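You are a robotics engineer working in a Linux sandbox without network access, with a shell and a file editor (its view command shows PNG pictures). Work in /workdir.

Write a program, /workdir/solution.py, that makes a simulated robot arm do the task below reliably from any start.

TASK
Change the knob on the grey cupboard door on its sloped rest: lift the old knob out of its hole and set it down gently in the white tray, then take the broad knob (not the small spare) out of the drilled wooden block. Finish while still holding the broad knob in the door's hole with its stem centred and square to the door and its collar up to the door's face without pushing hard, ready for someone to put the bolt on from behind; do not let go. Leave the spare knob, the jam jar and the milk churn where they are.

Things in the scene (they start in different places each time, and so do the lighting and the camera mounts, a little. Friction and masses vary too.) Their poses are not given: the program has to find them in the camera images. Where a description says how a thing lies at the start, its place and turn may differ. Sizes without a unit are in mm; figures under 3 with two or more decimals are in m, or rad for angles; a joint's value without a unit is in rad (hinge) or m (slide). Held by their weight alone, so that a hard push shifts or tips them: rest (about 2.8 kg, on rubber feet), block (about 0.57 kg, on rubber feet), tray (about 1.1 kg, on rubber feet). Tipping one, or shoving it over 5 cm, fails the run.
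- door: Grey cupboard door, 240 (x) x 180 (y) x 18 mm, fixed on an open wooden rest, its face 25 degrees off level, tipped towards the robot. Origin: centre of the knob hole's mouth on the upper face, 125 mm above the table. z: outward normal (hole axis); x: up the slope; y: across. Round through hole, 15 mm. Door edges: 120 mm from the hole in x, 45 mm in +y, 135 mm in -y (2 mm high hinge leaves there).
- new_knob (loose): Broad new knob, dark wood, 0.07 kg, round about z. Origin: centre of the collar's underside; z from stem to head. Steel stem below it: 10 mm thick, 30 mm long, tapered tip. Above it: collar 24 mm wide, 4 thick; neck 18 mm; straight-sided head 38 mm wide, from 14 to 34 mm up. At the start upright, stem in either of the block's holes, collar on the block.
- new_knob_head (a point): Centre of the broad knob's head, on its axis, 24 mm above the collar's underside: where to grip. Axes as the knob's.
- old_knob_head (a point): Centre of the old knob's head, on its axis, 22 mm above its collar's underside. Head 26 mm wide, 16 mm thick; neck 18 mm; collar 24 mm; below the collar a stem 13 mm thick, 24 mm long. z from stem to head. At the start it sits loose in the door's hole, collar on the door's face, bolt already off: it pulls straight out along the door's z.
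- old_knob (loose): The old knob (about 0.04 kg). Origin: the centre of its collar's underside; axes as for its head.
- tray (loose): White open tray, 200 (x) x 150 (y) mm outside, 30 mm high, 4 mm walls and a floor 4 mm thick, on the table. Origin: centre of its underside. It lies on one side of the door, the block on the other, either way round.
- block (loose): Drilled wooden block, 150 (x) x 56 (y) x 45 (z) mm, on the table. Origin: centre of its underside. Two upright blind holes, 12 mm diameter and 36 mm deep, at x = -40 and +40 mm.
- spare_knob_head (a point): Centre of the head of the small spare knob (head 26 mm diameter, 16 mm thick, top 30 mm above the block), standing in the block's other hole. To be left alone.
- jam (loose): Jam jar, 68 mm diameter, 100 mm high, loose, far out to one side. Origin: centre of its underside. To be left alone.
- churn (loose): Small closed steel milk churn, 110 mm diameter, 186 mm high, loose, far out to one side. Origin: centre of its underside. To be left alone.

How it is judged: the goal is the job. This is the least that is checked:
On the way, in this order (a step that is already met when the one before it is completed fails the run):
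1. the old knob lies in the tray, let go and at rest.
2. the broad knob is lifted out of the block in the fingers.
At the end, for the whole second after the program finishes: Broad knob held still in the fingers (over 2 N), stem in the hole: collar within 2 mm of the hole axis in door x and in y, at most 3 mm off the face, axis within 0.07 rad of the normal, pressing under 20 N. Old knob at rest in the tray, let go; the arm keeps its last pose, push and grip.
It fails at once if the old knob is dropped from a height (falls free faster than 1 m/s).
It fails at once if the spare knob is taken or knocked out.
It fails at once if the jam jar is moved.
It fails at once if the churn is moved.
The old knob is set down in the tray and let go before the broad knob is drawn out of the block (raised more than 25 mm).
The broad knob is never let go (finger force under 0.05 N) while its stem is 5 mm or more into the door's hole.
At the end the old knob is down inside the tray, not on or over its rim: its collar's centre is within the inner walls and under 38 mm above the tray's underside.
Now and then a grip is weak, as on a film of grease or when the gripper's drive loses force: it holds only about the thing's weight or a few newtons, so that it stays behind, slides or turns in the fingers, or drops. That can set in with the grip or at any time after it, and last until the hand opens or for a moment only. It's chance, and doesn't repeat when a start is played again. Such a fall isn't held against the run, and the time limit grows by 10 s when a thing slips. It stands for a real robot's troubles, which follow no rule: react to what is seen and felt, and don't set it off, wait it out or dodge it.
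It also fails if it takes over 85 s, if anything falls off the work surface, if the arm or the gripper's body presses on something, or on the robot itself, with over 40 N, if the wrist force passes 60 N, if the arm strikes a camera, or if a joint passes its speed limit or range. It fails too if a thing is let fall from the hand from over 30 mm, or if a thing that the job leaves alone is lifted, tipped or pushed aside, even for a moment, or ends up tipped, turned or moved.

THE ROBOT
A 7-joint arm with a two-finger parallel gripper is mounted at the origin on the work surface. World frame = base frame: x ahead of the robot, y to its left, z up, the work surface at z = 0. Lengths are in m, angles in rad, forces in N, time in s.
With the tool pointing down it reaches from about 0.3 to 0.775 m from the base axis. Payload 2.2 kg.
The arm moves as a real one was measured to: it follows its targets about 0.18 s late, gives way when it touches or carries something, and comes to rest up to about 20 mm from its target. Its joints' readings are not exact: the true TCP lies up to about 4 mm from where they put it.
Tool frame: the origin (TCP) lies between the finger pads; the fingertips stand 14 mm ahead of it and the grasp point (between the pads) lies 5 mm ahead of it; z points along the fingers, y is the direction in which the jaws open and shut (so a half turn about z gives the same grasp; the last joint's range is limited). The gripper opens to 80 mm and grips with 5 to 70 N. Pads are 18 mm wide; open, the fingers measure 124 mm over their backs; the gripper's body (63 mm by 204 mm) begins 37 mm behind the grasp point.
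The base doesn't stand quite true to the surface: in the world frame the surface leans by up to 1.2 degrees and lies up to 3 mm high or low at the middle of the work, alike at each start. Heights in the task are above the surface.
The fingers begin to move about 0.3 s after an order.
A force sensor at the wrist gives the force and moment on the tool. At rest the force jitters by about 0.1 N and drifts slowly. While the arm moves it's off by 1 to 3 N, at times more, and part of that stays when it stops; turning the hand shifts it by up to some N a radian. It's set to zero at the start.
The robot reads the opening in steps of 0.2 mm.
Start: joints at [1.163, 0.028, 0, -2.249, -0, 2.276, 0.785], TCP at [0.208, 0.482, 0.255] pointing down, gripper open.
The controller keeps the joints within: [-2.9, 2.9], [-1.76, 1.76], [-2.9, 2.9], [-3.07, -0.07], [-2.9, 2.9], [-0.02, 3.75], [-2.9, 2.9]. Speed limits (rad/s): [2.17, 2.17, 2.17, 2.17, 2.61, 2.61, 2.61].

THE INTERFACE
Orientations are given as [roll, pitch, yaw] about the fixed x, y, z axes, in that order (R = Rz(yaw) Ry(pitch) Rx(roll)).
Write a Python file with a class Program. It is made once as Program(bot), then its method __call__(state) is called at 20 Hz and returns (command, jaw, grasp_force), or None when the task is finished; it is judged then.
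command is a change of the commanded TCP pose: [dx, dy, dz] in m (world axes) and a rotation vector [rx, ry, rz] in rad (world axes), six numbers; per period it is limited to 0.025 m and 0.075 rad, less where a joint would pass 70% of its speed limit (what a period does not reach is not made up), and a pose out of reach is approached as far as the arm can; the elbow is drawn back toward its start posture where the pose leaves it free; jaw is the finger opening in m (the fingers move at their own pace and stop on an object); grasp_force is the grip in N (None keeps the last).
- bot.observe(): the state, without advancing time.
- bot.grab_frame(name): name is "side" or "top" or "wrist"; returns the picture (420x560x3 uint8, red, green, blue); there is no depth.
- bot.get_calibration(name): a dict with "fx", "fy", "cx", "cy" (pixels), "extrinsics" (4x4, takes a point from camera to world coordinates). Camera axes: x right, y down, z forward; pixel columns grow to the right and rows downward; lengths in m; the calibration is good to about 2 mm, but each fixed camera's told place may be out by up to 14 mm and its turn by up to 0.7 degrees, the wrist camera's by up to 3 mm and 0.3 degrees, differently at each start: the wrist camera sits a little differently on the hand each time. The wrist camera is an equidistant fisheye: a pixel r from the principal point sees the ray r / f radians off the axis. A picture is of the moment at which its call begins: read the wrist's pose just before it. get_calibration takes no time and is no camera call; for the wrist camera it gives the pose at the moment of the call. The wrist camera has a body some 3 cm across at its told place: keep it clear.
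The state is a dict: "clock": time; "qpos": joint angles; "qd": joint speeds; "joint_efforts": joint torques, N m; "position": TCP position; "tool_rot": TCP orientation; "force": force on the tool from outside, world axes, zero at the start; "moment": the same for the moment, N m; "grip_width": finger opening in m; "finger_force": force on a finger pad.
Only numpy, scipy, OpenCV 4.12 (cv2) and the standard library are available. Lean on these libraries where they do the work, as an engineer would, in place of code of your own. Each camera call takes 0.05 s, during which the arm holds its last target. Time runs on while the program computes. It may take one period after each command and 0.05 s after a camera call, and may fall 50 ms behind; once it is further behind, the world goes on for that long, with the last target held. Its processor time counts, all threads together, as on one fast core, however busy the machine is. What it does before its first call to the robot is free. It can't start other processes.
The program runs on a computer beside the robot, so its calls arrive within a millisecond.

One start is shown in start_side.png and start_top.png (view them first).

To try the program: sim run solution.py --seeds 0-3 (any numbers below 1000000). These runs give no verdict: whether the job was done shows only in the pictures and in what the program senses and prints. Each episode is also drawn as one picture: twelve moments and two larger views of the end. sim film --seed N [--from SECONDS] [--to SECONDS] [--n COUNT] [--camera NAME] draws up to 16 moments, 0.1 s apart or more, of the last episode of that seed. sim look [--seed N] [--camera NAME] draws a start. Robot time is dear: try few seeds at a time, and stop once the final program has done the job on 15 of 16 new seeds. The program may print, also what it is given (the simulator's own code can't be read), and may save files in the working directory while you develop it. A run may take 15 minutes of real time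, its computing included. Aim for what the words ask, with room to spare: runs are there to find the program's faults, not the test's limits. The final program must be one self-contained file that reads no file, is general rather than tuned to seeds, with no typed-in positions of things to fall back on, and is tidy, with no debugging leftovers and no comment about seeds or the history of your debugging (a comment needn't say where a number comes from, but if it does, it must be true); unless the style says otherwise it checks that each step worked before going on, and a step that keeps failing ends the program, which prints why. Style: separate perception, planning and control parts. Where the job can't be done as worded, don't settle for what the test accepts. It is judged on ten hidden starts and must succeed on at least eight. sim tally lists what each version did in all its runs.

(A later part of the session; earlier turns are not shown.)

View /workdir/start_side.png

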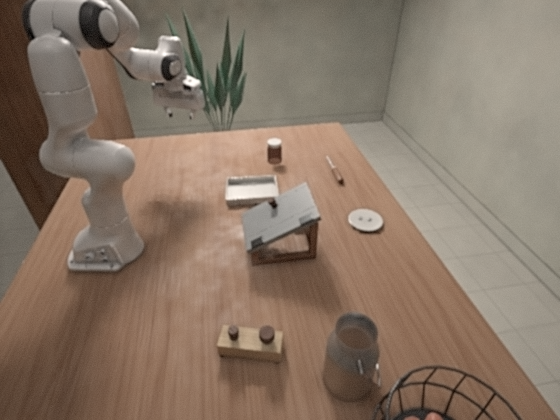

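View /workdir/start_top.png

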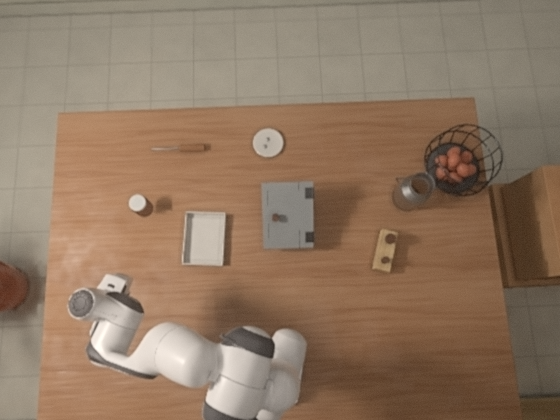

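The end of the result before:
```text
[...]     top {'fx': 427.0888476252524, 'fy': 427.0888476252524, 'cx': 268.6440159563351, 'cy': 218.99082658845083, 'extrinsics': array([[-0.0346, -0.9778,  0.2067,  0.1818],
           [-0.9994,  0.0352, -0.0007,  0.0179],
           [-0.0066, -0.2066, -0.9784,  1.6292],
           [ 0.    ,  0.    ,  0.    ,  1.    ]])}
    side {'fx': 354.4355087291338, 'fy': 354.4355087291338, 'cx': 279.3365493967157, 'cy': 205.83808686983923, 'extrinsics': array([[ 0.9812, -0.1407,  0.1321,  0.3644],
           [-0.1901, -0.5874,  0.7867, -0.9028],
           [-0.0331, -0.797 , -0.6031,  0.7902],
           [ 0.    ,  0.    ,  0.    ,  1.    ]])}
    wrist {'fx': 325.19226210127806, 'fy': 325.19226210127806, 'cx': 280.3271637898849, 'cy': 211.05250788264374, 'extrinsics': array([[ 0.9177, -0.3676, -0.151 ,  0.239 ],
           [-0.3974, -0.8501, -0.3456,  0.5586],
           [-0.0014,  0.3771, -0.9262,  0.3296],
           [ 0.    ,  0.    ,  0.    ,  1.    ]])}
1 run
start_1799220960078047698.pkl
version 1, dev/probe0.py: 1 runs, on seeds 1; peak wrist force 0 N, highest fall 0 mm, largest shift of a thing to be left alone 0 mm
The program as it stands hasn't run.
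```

```bash
cd /workdir; python3 -c "
import cv2,numpy as np
im=[cv2.resize(cv2.imread(f'pics/look_{i}.png')[130:310,100:450],None,fx=2.4,fy=2.4,interpolation=cv2.INTER_CUBIC) for i in (1,2,5,11,12,13)]
cv2.imwrite('ma.png',np.vstack([np.hstack(im[:2]),np.hstack(im[2:4]),np.hstack(im[4:])]))
"; for s in $(seq 13 48); do sim look --seed $s --camera top; done | tail -1
```

View /workdir/ma.png

```text
picture: /workdir/pics/look_50.png
```

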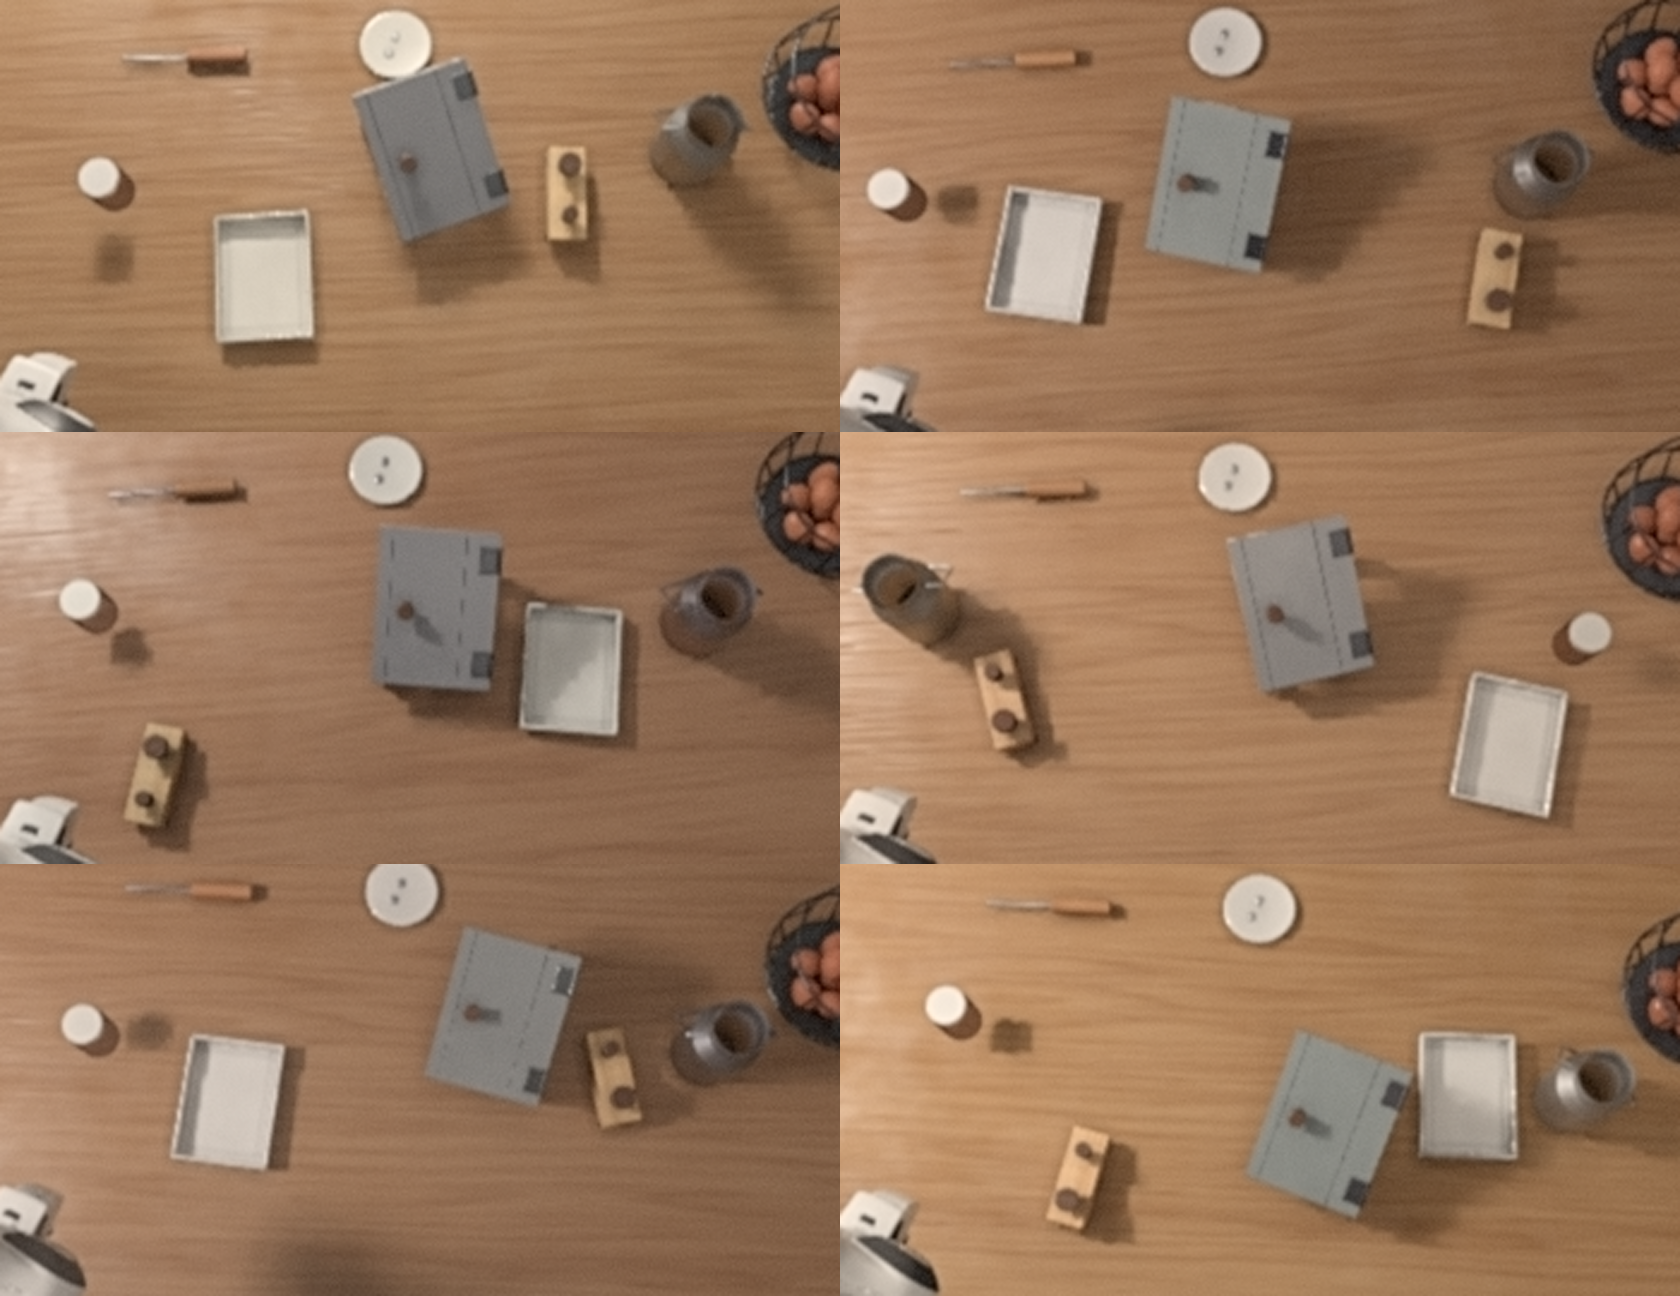

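```bash
cd /workdir; cat > dev/feat.py <<'E'
import cv2,numpy as np,pickle,glob
out=[]
for i in (1,2,5,11,12,13):
    im=cv2.imread(f'pics/look_{i}.png')[100:330,60:480,::-1].astype(np.float32)+4
    L=np.log(cv2.GaussianBlur(im,(0,0),0.7))
    warm=L[...,0]-L[...,2]; yel=L[...,1]-0.5*(L[...,0]+L[...,2]); lum=L.mean(2)
    out.append(np.hstack([np.clip(warm*300+30,0,255),np.clip(yel*900+128,0,255),np.clip((lum-3.5)*120,0,255)]))
cv2.imwrite('ma.png',np.vstack(out).astype(np.uint8))
E
python3 dev/feat.py
```

View /workdir/ma.png

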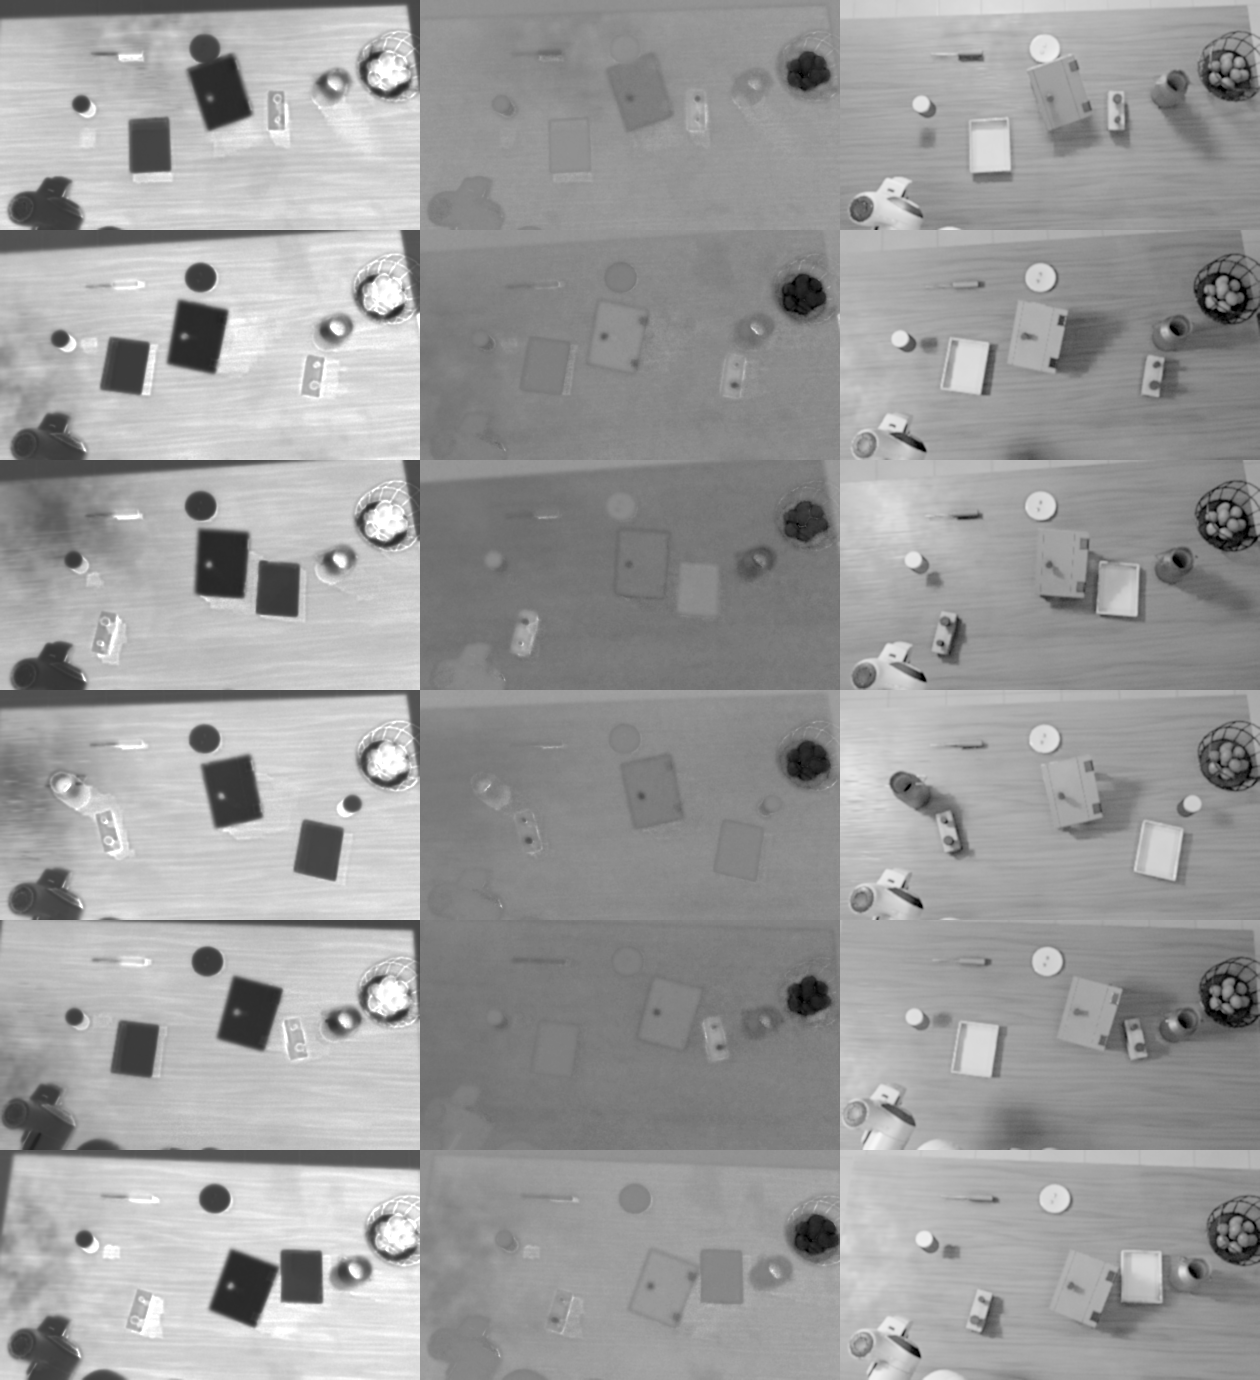

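```bash
cd /workdir; python3 -c "
import cv2,numpy as np
ids=list(range(15,51))
im=[cv2.imread(f'pics/look_{i}.png')[130:310,80:470] for i in ids]
cv2.imwrite('ma.png',np.vstack([np.hstack(im[i:i+4]) for i in range(0,36,4)]))
c=[(1,390,190),(2,392,203),(3,148,188),(4,408,232),(11,130,200),(13,410,222)]
r=[cv2.resize(cv2.imread(f'pics/look_{i}.png')[y-35:y+35,x-35:x+35],None,fx=4,fy=4,interpolation=cv2.INTER_CUBIC) for i,x,y in c]
s=cv2.resize(cv2.imread('pics/look_8.png')[120:420,140:560],None,fx=4,fy=4,interpolation=cv2.INTER_CUBIC)
cv2.imwrite('mb.png',np.vstack([np.hstack(r),s]))
"
```

View /workdir/ma.png

View /workdir/mb.png

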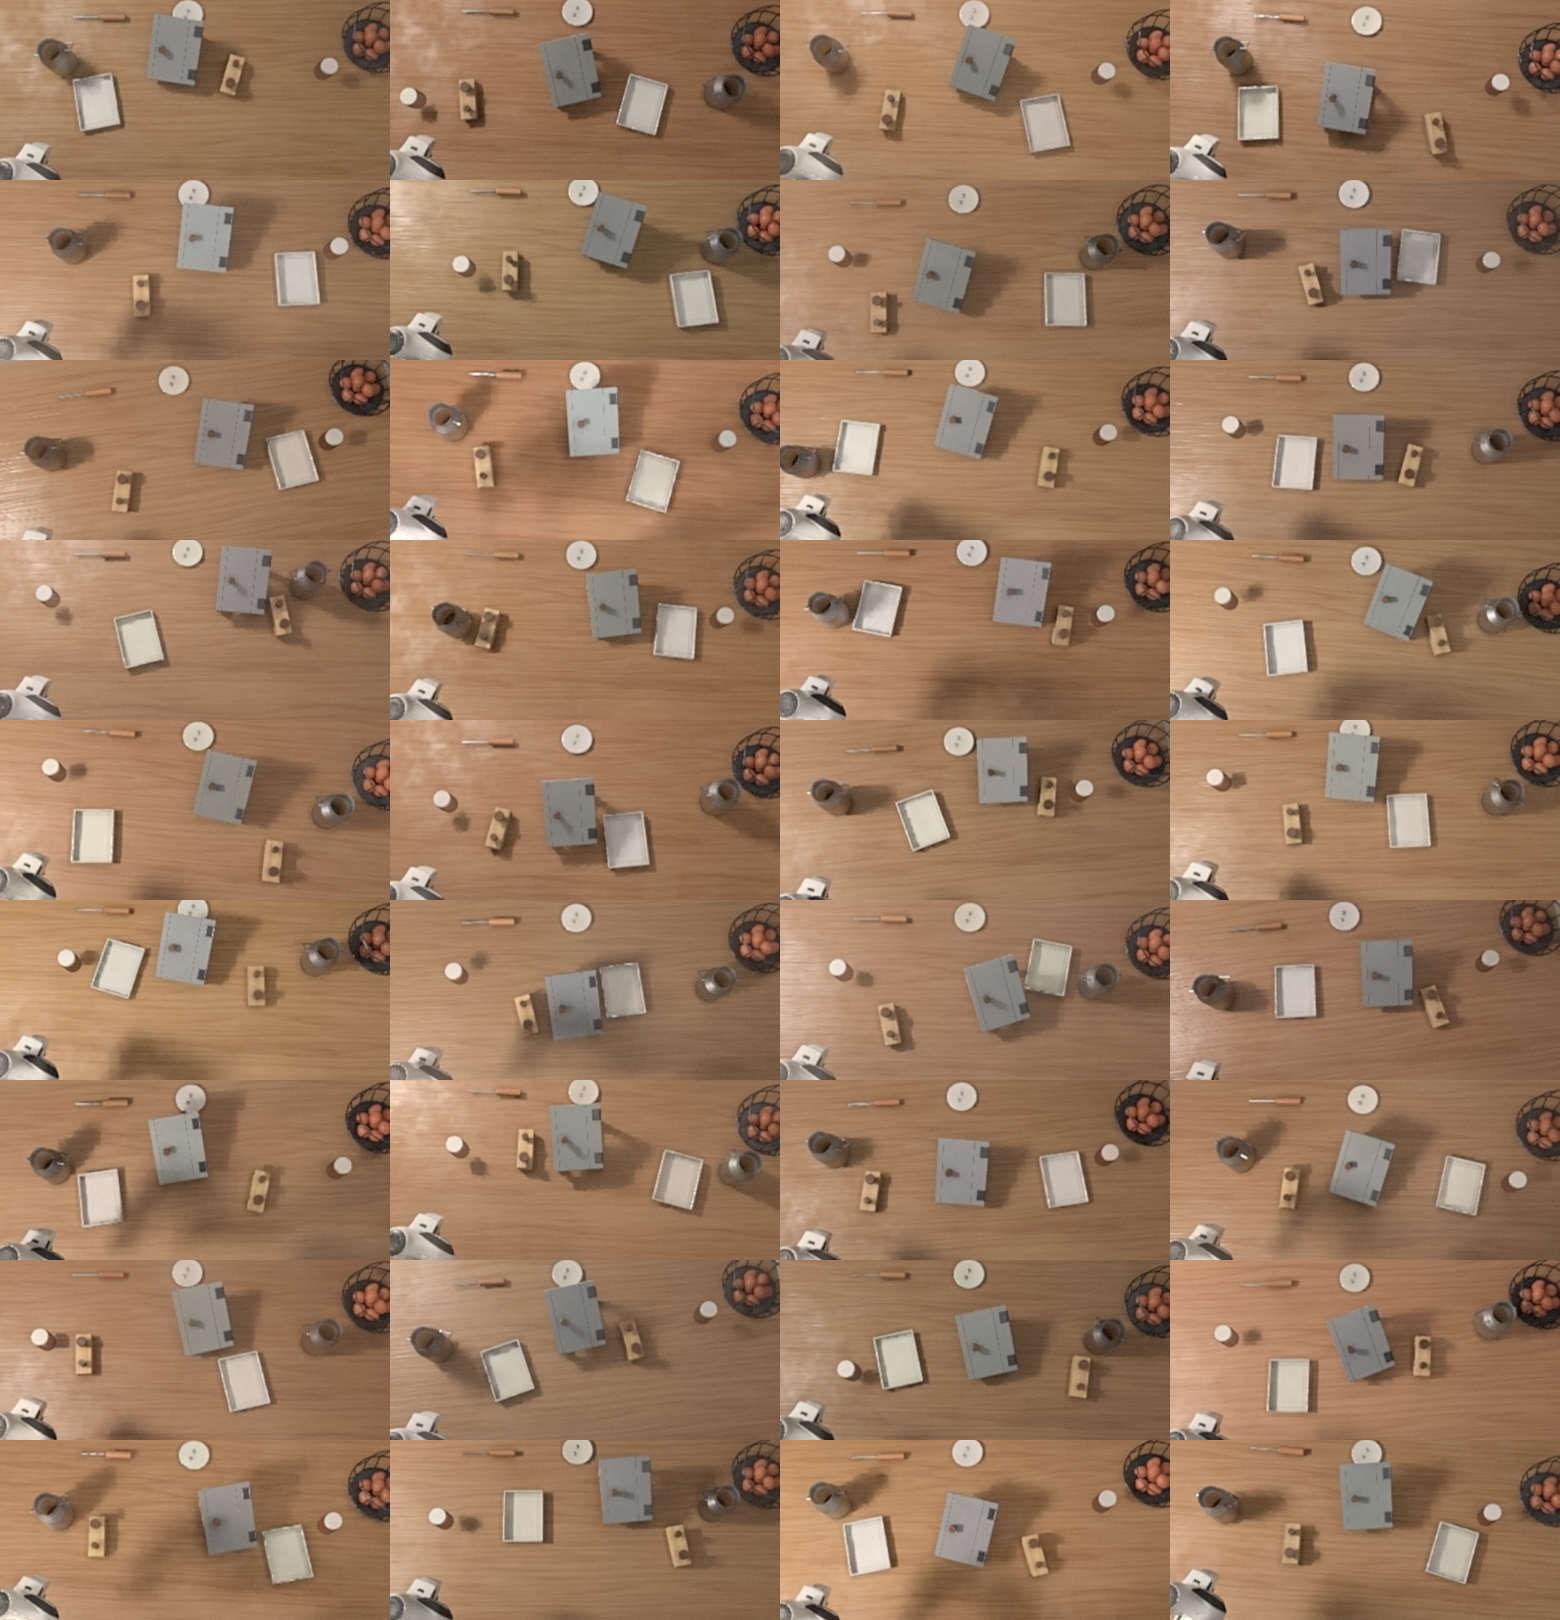

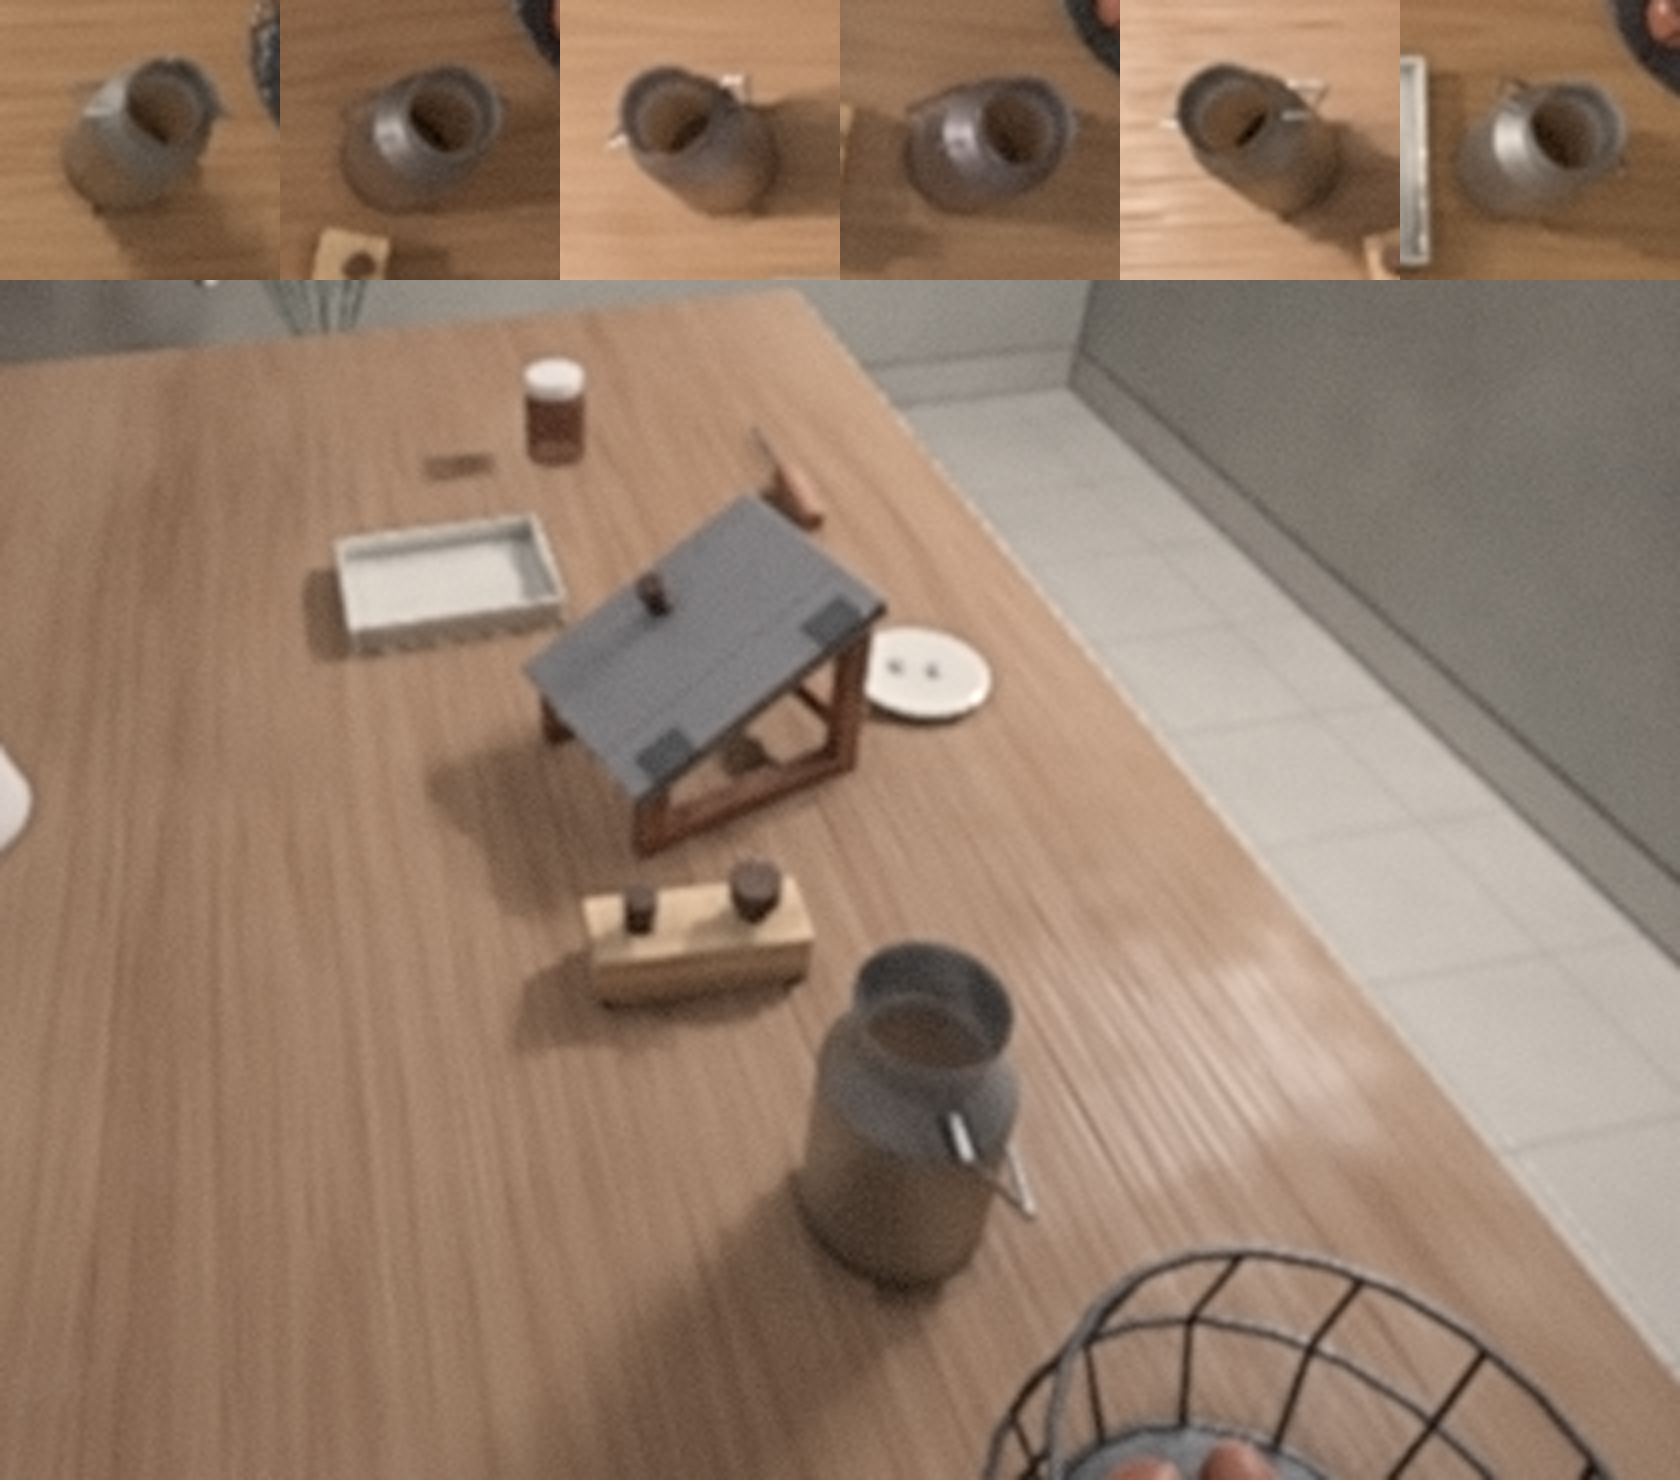

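```bash
cd /workdir; cat > dev/coarse.py <<'E'
import cv2,numpy as np
from scipy.spatial.transform import Rotation as Rot
class View:
    def __init__(s,img,cal,fisheye):
        s.img=img; s.f=np.array([cal['fx'],cal['fy']]); s.c=np.array([cal['cx'],cal['cy']]); s.T=np.array(cal['extrinsics']); s.fisheye=fisheye
        s.log=np.log(cv2.GaussianBlur(img.astype(np.float32),(0,0),0.7)+4)
    def project(s,P):
        p=(P-s.T[:3,3])@s.T[:3,:3]
        if s.fisheye:
            r=np.hypot(p[...,0],p[...,1])+1e-12
            k=np.arctan2(r,p[...,2])/r
        else: k=1/p[...,2]
        return p[...,:2]*k[...,None]*s.f+s.c
CELL=0.004
XS=np.arange(0.15,0.9,CELL); YS=np.arange(-0.75,0.75,CELL)
def plan_view(v,z):
    X,Y=np.meshgrid(XS,YS,indexing='ij')
    uv=v.project(np.dstack([X,Y,np.full_like(X,z)])).astype(np.float32)
    L=cv2.remap(v.log,uv,None,cv2.INTER_LINEAR,borderMode=cv2.BORDER_REPLICATE)
    return L.mean(2),L[...,0]-L[...,2],L[...,1]-0.5*(L[...,0]+L[...,2])
def grid(yaw,half):
    a=np.arange(-round(half/CELL),round(half/CELL)+1)*CELL
    X,Y=np.meshgrid(a,a,indexing='ij'); c,s=np.cos(yaw),np.sin(yaw)
    return c*X+s*Y,-s*X+c*Y
def mean_over(f,m): return cv2.filter2D(f,-1,(m/m.sum()).astype(np.float32),borderType=cv2.BORDER_REPLICATE)
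def contrast(f,a,b): return cv2.filter2D(f,-1,(a/a.sum()-b/b.sum()).astype(np.float32),borderType=cv2.BORDER_REPLICATE)
GX,GY=np.meshgrid(XS,YS,indexing='ij')
def best(score,yaws,allowed):
    S=np.array([np.where(allowed,score(y),-9) for y in yaws])
    k,i,j=np.unravel_index(S.argmax(),S.shape)
    far=np.hypot(GX-XS[i],GY-YS[j])>0.09
    return np.array([XS[i],YS[j],yaws[k],S.max(),S[:,far].max()])
def survey(v):
    reach=(np.hypot(GX,GY)<0.8)&(GX>0.28)
    lum,warm,_=plan_view(v,0.125)
    tw=np.median(warm[reach]); tl=np.median(lum[reach])
    def box(u,w,a,b): return (abs(u)<a)&(abs(w)<b)
    grey=np.clip((tw-warm)/tw,0,1)
    def door(yaw):
        u,w=grid(yaw,0.18); ins=box(u,w,0.12,0.09); k=np.hypot(u,w-0.045)<0.016
        return contrast(grey,ins,box(u,w,0.135,0.105)&~ins)+0.3*contrast(grey,ins,k)
    d=best(door,np.radians(np.arange(-45,46,5)),reach)
    lum,warm,_=plan_view(v,0.03)
    white=np.clip((tw-warm)/tw,0,0.6)+np.clip(lum-tl,0,0.5)
    def tray(yaw):
        u,w=grid(yaw,0.15); ins=box(u,w,0.1,0.075)
        return contrast(white,ins,box(u,w,0.112,0.087)&~ins)
    free=reach&(np.hypot(GX-d[0],GY-d[1])>0.13)
    t=best(tray,np.radians(np.arange(-90,90,6)),free)
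    lum,warm,yel=plan_view(v,0.06)
    pale=lum+4*yel
    def block(yaw):
        u,w=grid(yaw,0.1); ins=box(u,w,0.072,0.026)
        a,b=np.hypot(u-0.04,w),np.hypot(u+0.04,w)
        wood=ins&(np.minimum(a,b)>0.022)
        return np.minimum(contrast(pale,wood,a<0.012),contrast(pale,wood,b<0.012))+contrast(pale,wood,box(u,w,0.09,0.044)&~box(u,w,0.078,0.032))
    b=best(block,np.radians(np.arange(-90,90,7.5)),free&((GY-d[1])*(t[1]-d[1])<0)&(abs(GY)<0.5)&(GX<0.7))
    lum,warm,yel=plan_view(v,0.1)
    white=np.clip((tw-warm)/tw,0,0.6)+np.clip(lum-tl,0,0.6)
    r=np.hypot(*grid(0,0.07))
    outer=(GX>0.28)&(GX<0.72)&(abs(GY)>0.25)&(abs(GY)<0.65)&(np.hypot(GX-t[0],GY-t[1])>0.11)&(np.hypot(GX-d[0],GY-d[1])>0.13)
    j=best(lambda _:contrast(white,r<0.032,(r>0.038)&(r<0.05)),[0],outer)
    lum,warm,yel=plan_view(v,0.186)
    dark=np.clip(tl-lum,-0.1,0.8); grey=np.clip((tw-warm)/tw,-0.2,0.5)
    ring=(r>0.03)&(r<0.042); out=(r>0.048)&(r<0.062)
    c=best(lambda _:contrast(dark,r<0.042,out)+contrast(grey,ring,out|(r<0.02))*1.0,[0],outer&(GY*j[1]<0)&(np.hypot(GX-b[0],GY-b[1])>0.07))
    return d,t,b,j,c
if __name__=='__main__':
    import pickle,glob,time
    cal=pickle.load(open(sorted(glob.glob('data/start*'))[0],'rb'))['top'][0]
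    out=[];np.set_printoptions(precision=2,suppress=True,linewidth=200)
    cv2.setNumThreads(0)
    for i in [1,2,3,4,5,6]+list(range(9,51)):
        im=cv2.imread(f'pics/look_{i}.png'); v=View(im[...,::-1],cal,False)
        t0=time.time(); R=survey(v); print(i,*R,round(time.time()-t0,2))
        for r,z,(a,b) in zip(R,(.125,.03,.06,.1,.186),((.12,.09),(.1,.075),(.075,.028),(.034,.034),(.042,.042))):
            c,s=np.cos(r[2]),np.sin(r[2])
            P=np.array([[r[0]+c*u*a-s*w*b,r[1]+s*u*a+c*w*b,z] for u,w in((1,1),(1,-1),(-1,-1),(-1,1))])
            cv2.polylines(im,[np.round(v.project(P)).astype(np.int32)],True,(0,255,0))
        out.append(im[130:310,80:470])
    cv2.imwrite('ma.png',np.vstack([np.hstack(out[i:i+5]) for i in range(0,45,5)]))
E
python3 dev/coarse.py
```

View /workdir/ma.png

```text
1 [ 0.59 -0.03  0.26  0.65  0.42] [0.43 0.25 0.1  0.68 0.36] [ 0.54 -0.24  0.    0.93  0.19] [0.58 0.49 0.   0.99 0.59] [ 0.6  -0.43  0.    0.62  0.31] 0.52
2 [ 0.55  0.06 -0.17  0.74  0.46] [ 0.47  0.34 -0.21  0.6   0.42] [ 0.4  -0.37 -0.26  1.07  0.25] [0.57 0.57 0.   0.88 0.42] [ 0.55 -0.44  0.    0.58  0.29] 0.51
3 [0.51 0.01 0.   0.71 0.42] [ 0.41  0.34 -0.1   0.61  0.4 ] [ 0.46 -0.25 -0.26  1.08  0.59] [ 0.57 -0.48  0.    0.97  0.4 ] [0.63 0.46 0.   0.54 0.22] 0.51
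4 [ 0.54  0.01 -0.35  0.76  0.44] [ 0.47  0.29 -0.1   0.66  0.37] [ 0.42 -0.33 -0.39  0.81  0.35] [0.57 0.49 0.   0.9  0.43] [ 0.43 -0.49  0.    0.58  0.32] 0.5
5 [ 0.55 -0.03 -0.09  0.75  0.45] [ 0.47 -0.25 -0.1   0.63  0.37] [ 0.33  0.41 -0.26  1.13  0.21] [0.6  0.52 0.   0.75 0.45] [ 0.54 -0.45  0.    0.57  0.29] 0.51
6 [ 0.55 -0.08 -0.17  0.62  0.4 ] [ 0.41 -0.34  0.1   0.65  0.41] [ 0.47  0.28 -0.13  0.84  0.15] [0.58 0.53 0.   1.03 0.41] [ 0.49 -0.49  0.    0.44  0.3 ] 0.52
9 [ 0.63  0.01 -0.26  0.67  0.45] [ 0.48  0.28 -0.31  0.6   0.43] [ 0.54 -0.23  0.    1.08  0.38] [0.66 0.52 0.   0.89 0.41] [ 0.53 -0.47  0.    0.52  0.31] 0.54
10 [0.56 0.04 0.26 0.71 0.48] [ 0.46 -0.26 -0.1   0.67  0.41] [0.49 0.31 0.   1.14 0.23] [0.5  0.55 0.   0.92 0.5 ] [ 0.59 -0.47  0.    0.43  0.31] 0.53
11 [ 0.56 -0.07  0.17  0.72  0.42] [ 0.35 -0.39 -0.21  0.64  0.39] [0.45 0.4  0.26 1.03 0.19] [ 0.51 -0.51  0.    0.85  0.42] [0.59 0.53 0.   0.47 0.31] 0.54
12 [ 0.59 -0.13 -0.35  0.7   0.45] [ 0.49  0.3  -0.21  0.6   0.39] [ 0.51 -0.31  0.13  1.1   0.46] [0.61 0.51 0.   0.94 0.41] [ 0.54 -0.47  0.    0.53  0.33] 0.52
13 [ 0.43 -0.1  -0.35  0.78  0.38] [ 0.48 -0.33 -0.1   0.6   0.41] [ 0.37  0.28 -0.26  0.87  0.28] [0.64 0.48 0.   0.89 0.44] [ 0.47 -0.49  0.    0.59  0.29] 0.52
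14 [ 0.59  0.01 -0.17  0.66  0.48] [0.41 0.37 0.1  0.57 0.41] [ 0.57 -0.23 -0.26  0.72  0.44] [ 0.55 -0.49  0.    0.91  0.49] [0.61 0.53 0.   0.57 0.21] 0.5
15 [ 0.65  0.07 -0.17  0.64  0.46] [0.48 0.37 0.21 0.64 0.43] [ 0.57 -0.15 -0.39  1.08  0.2 ] [ 0.57 -0.51  0.    0.93  0.44] [0.64 0.5  0.   0.44 0.17] 0.49
16 [0.57 0.05 0.17 0.68 0.47] [ 0.45 -0.22 -0.31  0.71  0.36] [0.49 0.44 0.13 0.95 0.19] [0.5  0.64 0.   0.86 0.49] [ 0.47 -0.51  0.    0.64  0.31] 0.48
17 [ 0.59 -0.03 -0.35  0.67  0.42] [ 0.38 -0.26  0.1   0.64  0.38] [ 0.45  0.31 -0.13  0.76  0.11] [ 0.56 -0.49  0.    0.91  0.49] [0.65 0.53 0.   0.39 0.23] 0.54
18 [ 0.47  0.07 -0.17  0.78  0.44] [0.45 0.4  0.1  0.65 0.4 ] [ 0.34 -0.26  0.    1.    0.33] [ 0.51 -0.5   0.    1.03  0.51] [0.65 0.48 0.   0.48 0.21] 0.53
19 [ 0.61 -0.05 -0.17  0.62  0.5 ] [ 0.44 -0.39 -1.57  0.56  0.47] [0.43 0.2  0.   0.86 0.15] [ 0.57 -0.54  0.    0.97  0.39] [0.61 0.46 0.   0.5  0.15] 0.54
20 [ 0.64 -0.11 -0.35  0.7   0.48] [ 0.39 -0.41  0.1   0.61  0.37] [0.52 0.28 0.   0.92 0.39] [0.54 0.45 0.   0.95 0.47] [ 0.57 -0.51  0.    0.46  0.33] 0.53
21 [ 0.48  0.11 -0.26  0.73  0.44] [ 0.39 -0.34 -0.1   0.65  0.41] [0.37 0.35 0.   0.78 0.15] [0.58 0.51 0.   0.9  0.36] [ 0.55 -0.46  0.    0.52  0.34] 0.5
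22 [ 0.53 -0.01  0.    0.77  0.42] [ 0.56 -0.22 -0.21  0.53  0.45] [0.47 0.2  0.26 1.07 0.21] [ 0.52 -0.47  0.    0.93  0.38] [0.63 0.51 0.   0.64 0.22] 0.52
23 [ 0.55 -0.11 -0.17  0.66  0.41] [ 0.47 -0.37  0.21  0.62  0.41] [ 0.37  0.27 -0.13  0.83  0.16] [ 0.53 -0.52  0.    0.89  0.33] [0.51 0.54 0.   0.41 0.18] 0.52
24 [ 0.59 -0.04  0.    0.66  0.46] [ 0.39 -0.26 -0.31  0.64  0.48] [0.47 0.38 0.13 1.11 0.22] [ 0.53 -0.53  0.    0.92  0.44] [0.63 0.5  0.   0.46 0.22] 0.49
25 [ 0.6   0.03 -0.26  0.71  0.43] [ 0.54  0.44 -0.21  0.59  0.45] [ 0.44 -0.28 -0.26  0.99  0.29] [ 0.55 -0.5   0.    0.88  0.39] [0.48 0.64 0.   0.52 0.29] 0.52
26 [ 0.51  0.02 -0.09  0.7   0.45] [ 0.48  0.26 -0.1   0.63  0.44] [ 0.45 -0.18 -0.26  1.18  0.32] [0.62 0.49 0.   0.96 0.41] [ 0.5  -0.47  0.    0.57  0.35] 0.52
27 [ 0.67 -0.19 -0.17  0.69  0.4 ] [0.49 0.21 0.21 0.69 0.38] [ 0.56 -0.33  0.13  1.03  0.22] [0.67 0.55 0.   0.7  0.49] [ 0.67 -0.44  0.    0.53  0.26] 0.56
28 [ 0.59 -0.11  0.09  0.68  0.47] [ 0.5  -0.35 -0.21  0.66  0.39] [ 0.53  0.36 -0.26  0.77  0.22] [ 0.54 -0.52  0.    0.9   0.45] [0.55 0.48 0.   0.58 0.28] 0.53
29 [ 0.63 -0.18 -0.17  0.69  0.47] [ 0.62  0.37 -0.21  0.58  0.41] [ 0.52 -0.34 -0.26  0.99  0.64] [ 0.55 -0.49  0.    0.98  0.46] [0.59 0.53 0.   0.61 0.24] 0.55
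30 [ 0.59 -0.13 -0.44  0.73  0.47] [0.46 0.3  0.1  0.63 0.4 ] [ 0.49 -0.28  0.13  0.84  0.44] [0.65 0.52 0.   0.94 0.46] [ 0.53 -0.49  0.    0.44  0.31] 0.52
31 [ 0.57 -0.11 -0.26  0.65  0.42] [ 0.43  0.37 -0.1   0.59  0.38] [ 0.31 -0.29 -0.26  0.94  0.39] [0.69 0.53 0.   0.92 0.42] [ 0.48 -0.51  0.    0.54  0.29] 0.55
32 [0.49 0.05 0.09 0.7  0.45] [ 0.39 -0.16  0.1   0.58  0.42] [ 0.45  0.32 -0.26  0.96  0.23] [0.57 0.52 0.   0.87 0.51] [ 0.53 -0.5   0.    0.49  0.29] 0.54
33 [ 0.64 -0.11  0.    0.68  0.42] [0.49 0.19 0.31 0.73 0.42] [ 0.56 -0.28 -0.13  1.2   0.58] [ 0.57 -0.41  0.    0.99  0.25] [0.57 0.52 0.   0.57 0.22] 0.53
34 [ 0.65  0.04 -0.09  0.6   0.46] [ 0.47 -0.17  0.1   0.59  0.35] [0.47 0.27 0.13 0.88 0.19] [0.65 0.55 0.   0.89 0.4 ] [ 0.53 -0.51  0.    0.55  0.27] 0.51
35 [ 0.65  0.03 -0.17  0.6   0.48] [ 0.61  0.27 -0.31  0.57  0.36] [ 0.52 -0.24  0.    0.73  0.22] [0.64 0.47 0.   0.95 0.38] [ 0.61 -0.47  0.    0.53  0.3 ] 0.52
36 [0.44 0.04 0.09 0.69 0.29] [ 0.51 -0.15  0.1   0.56  0.44] [0.43 0.21 0.26 0.8  0.5 ] [0.59 0.48 0.   1.03 0.47] [ 0.51 -0.48  0.    0.48  0.3 ] 0.52
37 [ 0.48 -0.08  0.26  0.68  0.32] [ 0.6  -0.29 -0.21  0.5   0.41] [0.39 0.32 0.26 0.9  0.26] [0.61 0.5  0.   0.82 0.35] [ 0.51 -0.46  0.    0.56  0.3 ] 0.54
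38 [ 0.55 -0.09  0.    0.71  0.48] [0.52 0.26 0.1  0.59 0.43] [ 0.44 -0.26  0.39  1.03  0.58] [ 0.61 -0.47  0.    0.88  0.32] [0.51 0.54 0.   0.49 0.23] 0.51
39 [0.57 0.05 0.09 0.66 0.49] [0.42 0.36 0.1  0.63 0.37] [ 0.43 -0.24 -0.26  0.98  0.2 ] [ 0.5  -0.55  0.    0.96  0.35] [0.54 0.52 0.   0.54 0.16] 0.53
40 [0.61 0.02 0.   0.64 0.48] [ 0.47 -0.36 -0.31  0.64  0.41] [0.61 0.22 0.   0.97 0.45] [0.62 0.48 0.   0.87 0.47] [ 0.48 -0.57  0.    0.48  0.27] 0.54
41 [ 0.49  0.04 -0.09  0.76  0.45] [ 0.47 -0.34  0.1   0.73  0.45] [ 0.45  0.39 -0.13  1.    0.2 ] [ 0.55 -0.51  0.    0.98  0.38] [0.59 0.53 0.   0.6  0.28] 0.51
42 [ 0.51  0.01 -0.35  0.72  0.4 ] [ 0.45 -0.37 -0.31  0.71  0.43] [ 0.45  0.28 -0.13  1.12  0.19] [ 0.45 -0.56  0.    0.98  0.36] [0.58 0.47 0.   0.59 0.17] 0.53
43 [ 0.61 -0.04  0.17  0.56  0.43] [ 0.39 -0.19  0.21  0.62  0.39] [0.51 0.41 0.   0.95 0.17] [0.57 0.57 0.   0.9  0.36] [ 0.53 -0.47  0.    0.44  0.29] 0.52
44 [0.61 0.03 0.17 0.65 0.44] [0.45 0.29 0.31 0.62 0.41] [ 0.55 -0.18  0.13  0.89  0.35] [ 0.64 -0.47  0.    0.94  0.39] [0.54 0.55 0.   0.36 0.2 ] 0.53
45 [ 0.52 -0.05  0.17  0.71  0.44] [0.49 0.29 0.21 0.61 0.45] [ 0.4  -0.39 -0.13  0.98  0.28] [0.45 0.47 0.   0.91 0.39] [ 0.53 -0.48  0.    0.54  0.32] 0.51
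46 [0.52 0.01 0.35 0.78 0.42] [ 0.39  0.29 -0.1   0.61  0.38] [ 0.48 -0.22  0.    1.19  0.41] [0.59 0.52 0.   0.84 0.43] [ 0.59 -0.49  0.    0.46  0.29] 0.53
47 [ 0.53 -0.13  0.17  0.67  0.42] [ 0.41 -0.35  0.1   0.66  0.42] [0.51 0.37 0.   0.98 0.23] [ 0.52 -0.51  0.    1.06  0.4 ] [0.59 0.51 0.   0.5  0.21] 0.51
48 [ 0.64 -0.16  0.    0.68  0.43] [ 0.58  0.23 -0.1   0.63  0.32] [ 0.44 -0.35  0.    1.02  0.53] [0.57 0.54 0.   0.86 0.41] [ 0.58 -0.5   0.    0.39  0.27] 0.52
49 [ 0.5   0.03 -0.26  0.71  0.45] [0.47 0.39 0.21 0.52 0.42] [ 0.41 -0.23  0.26  0.93  0.32] [ 0.6  -0.5   0.    0.95  0.39] [0.63 0.53 0.   0.52 0.19] 0.5
50 [ 0.61 -0.01  0.    0.67  0.46] [ 0.42 -0.33 -0.31  0.61  0.42] [ 0.47  0.27 -0.13  0.93  0.22] [ 0.55 -0.48  0.    0.99  0.38] [0.61 0.53 0.   0.54 0.32] 0.53
```

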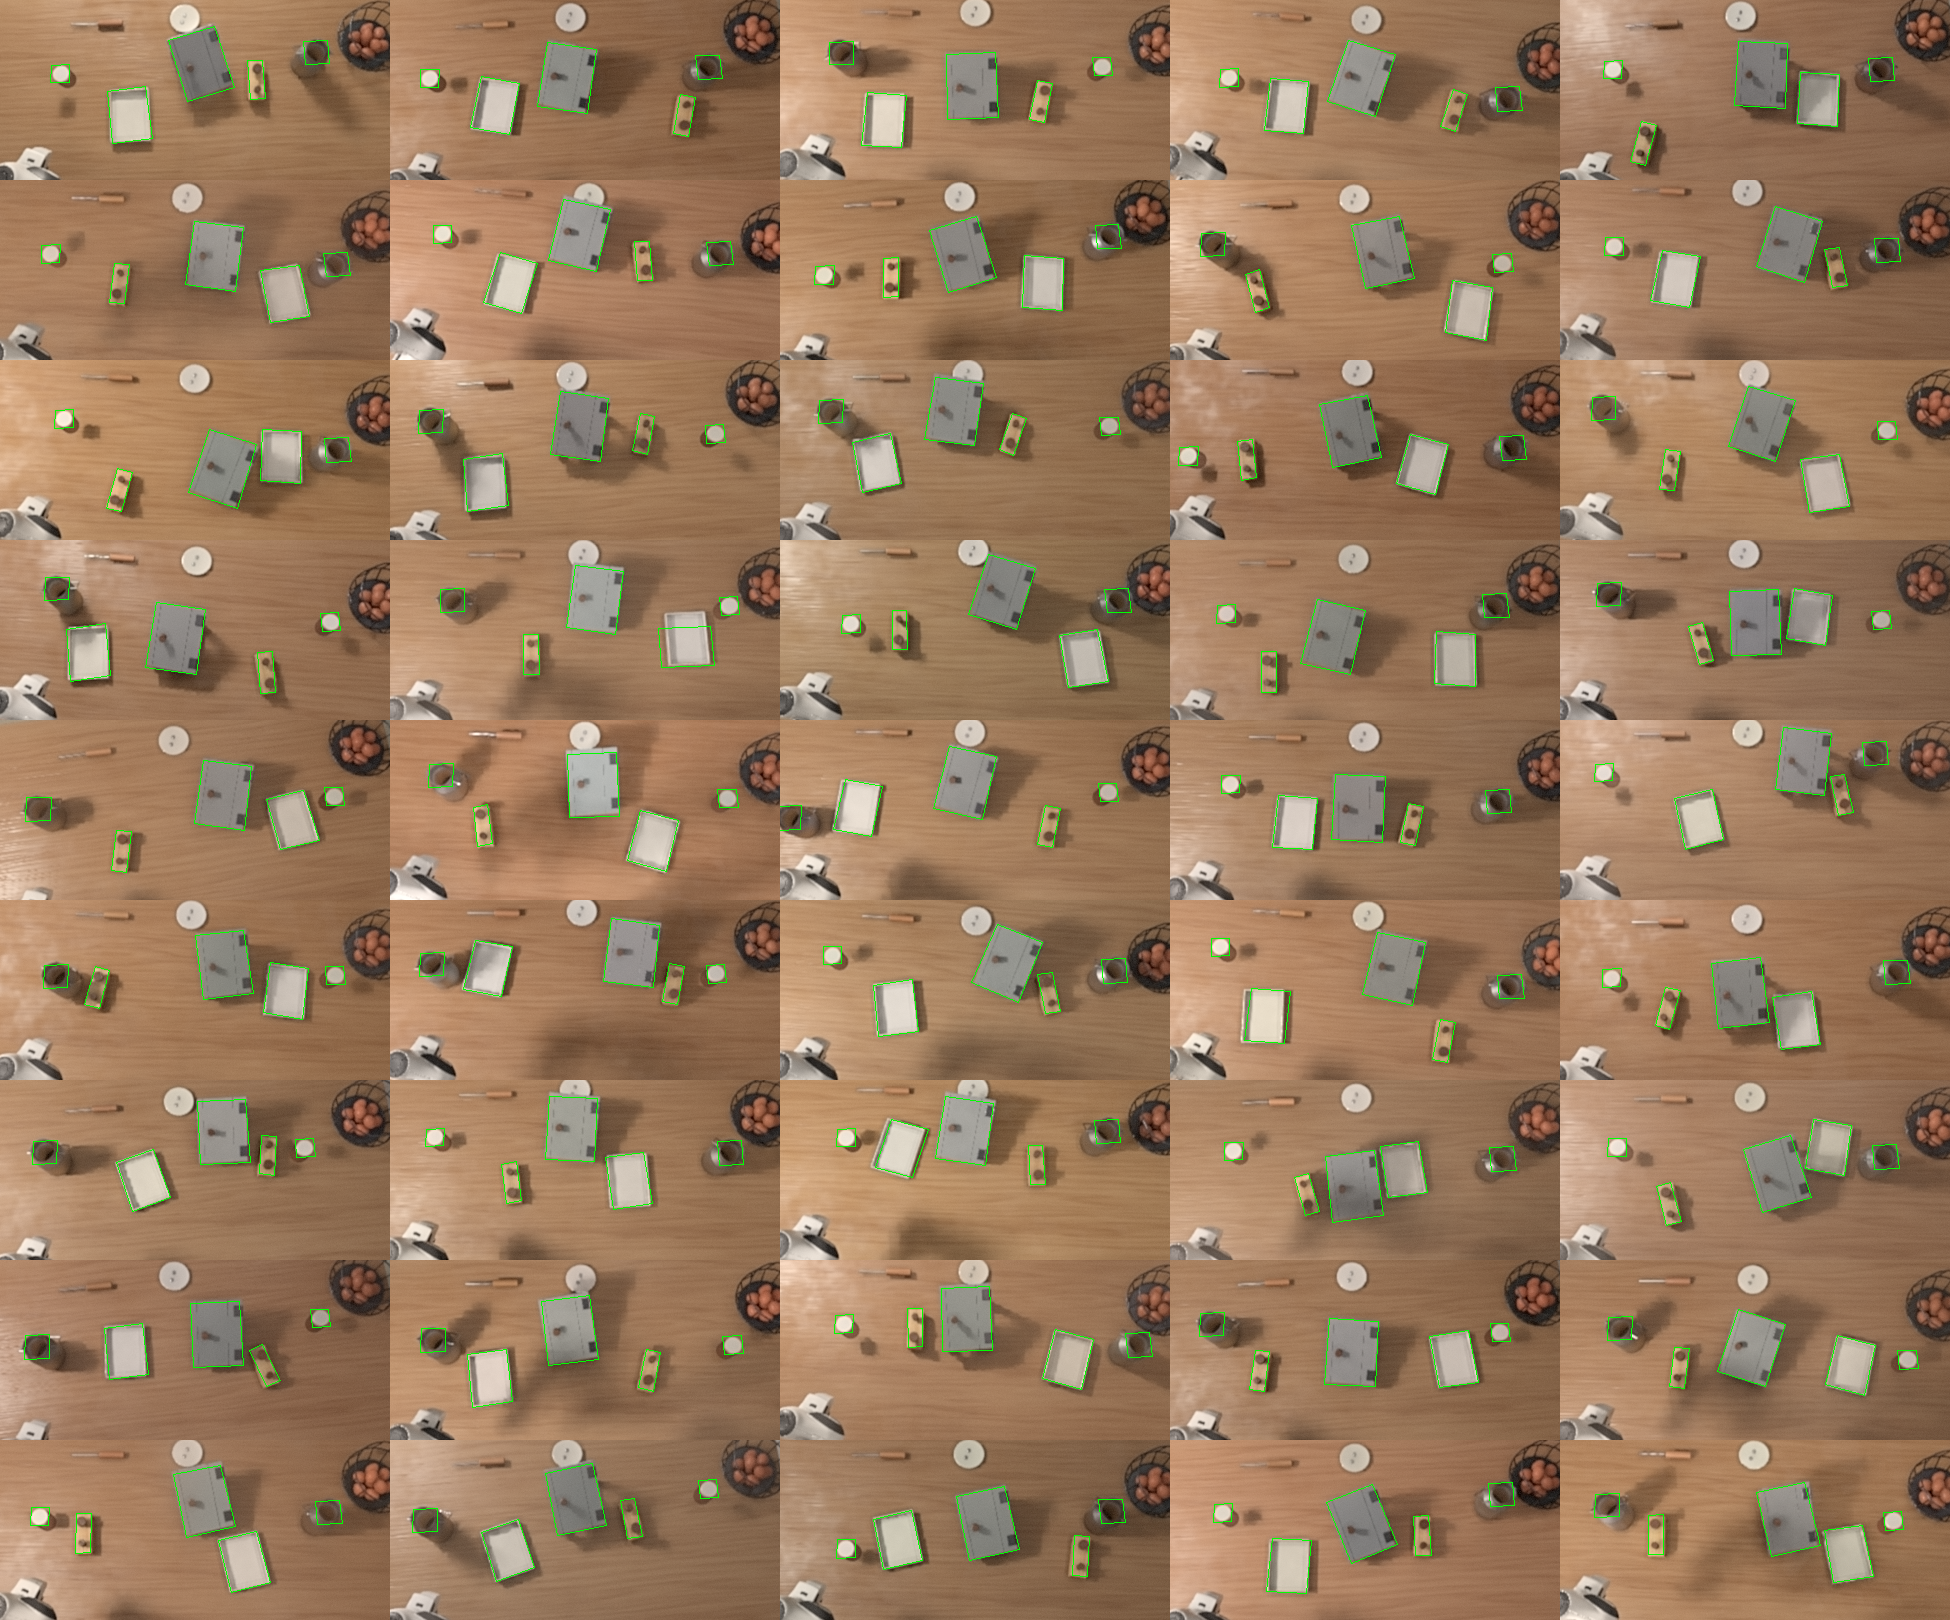

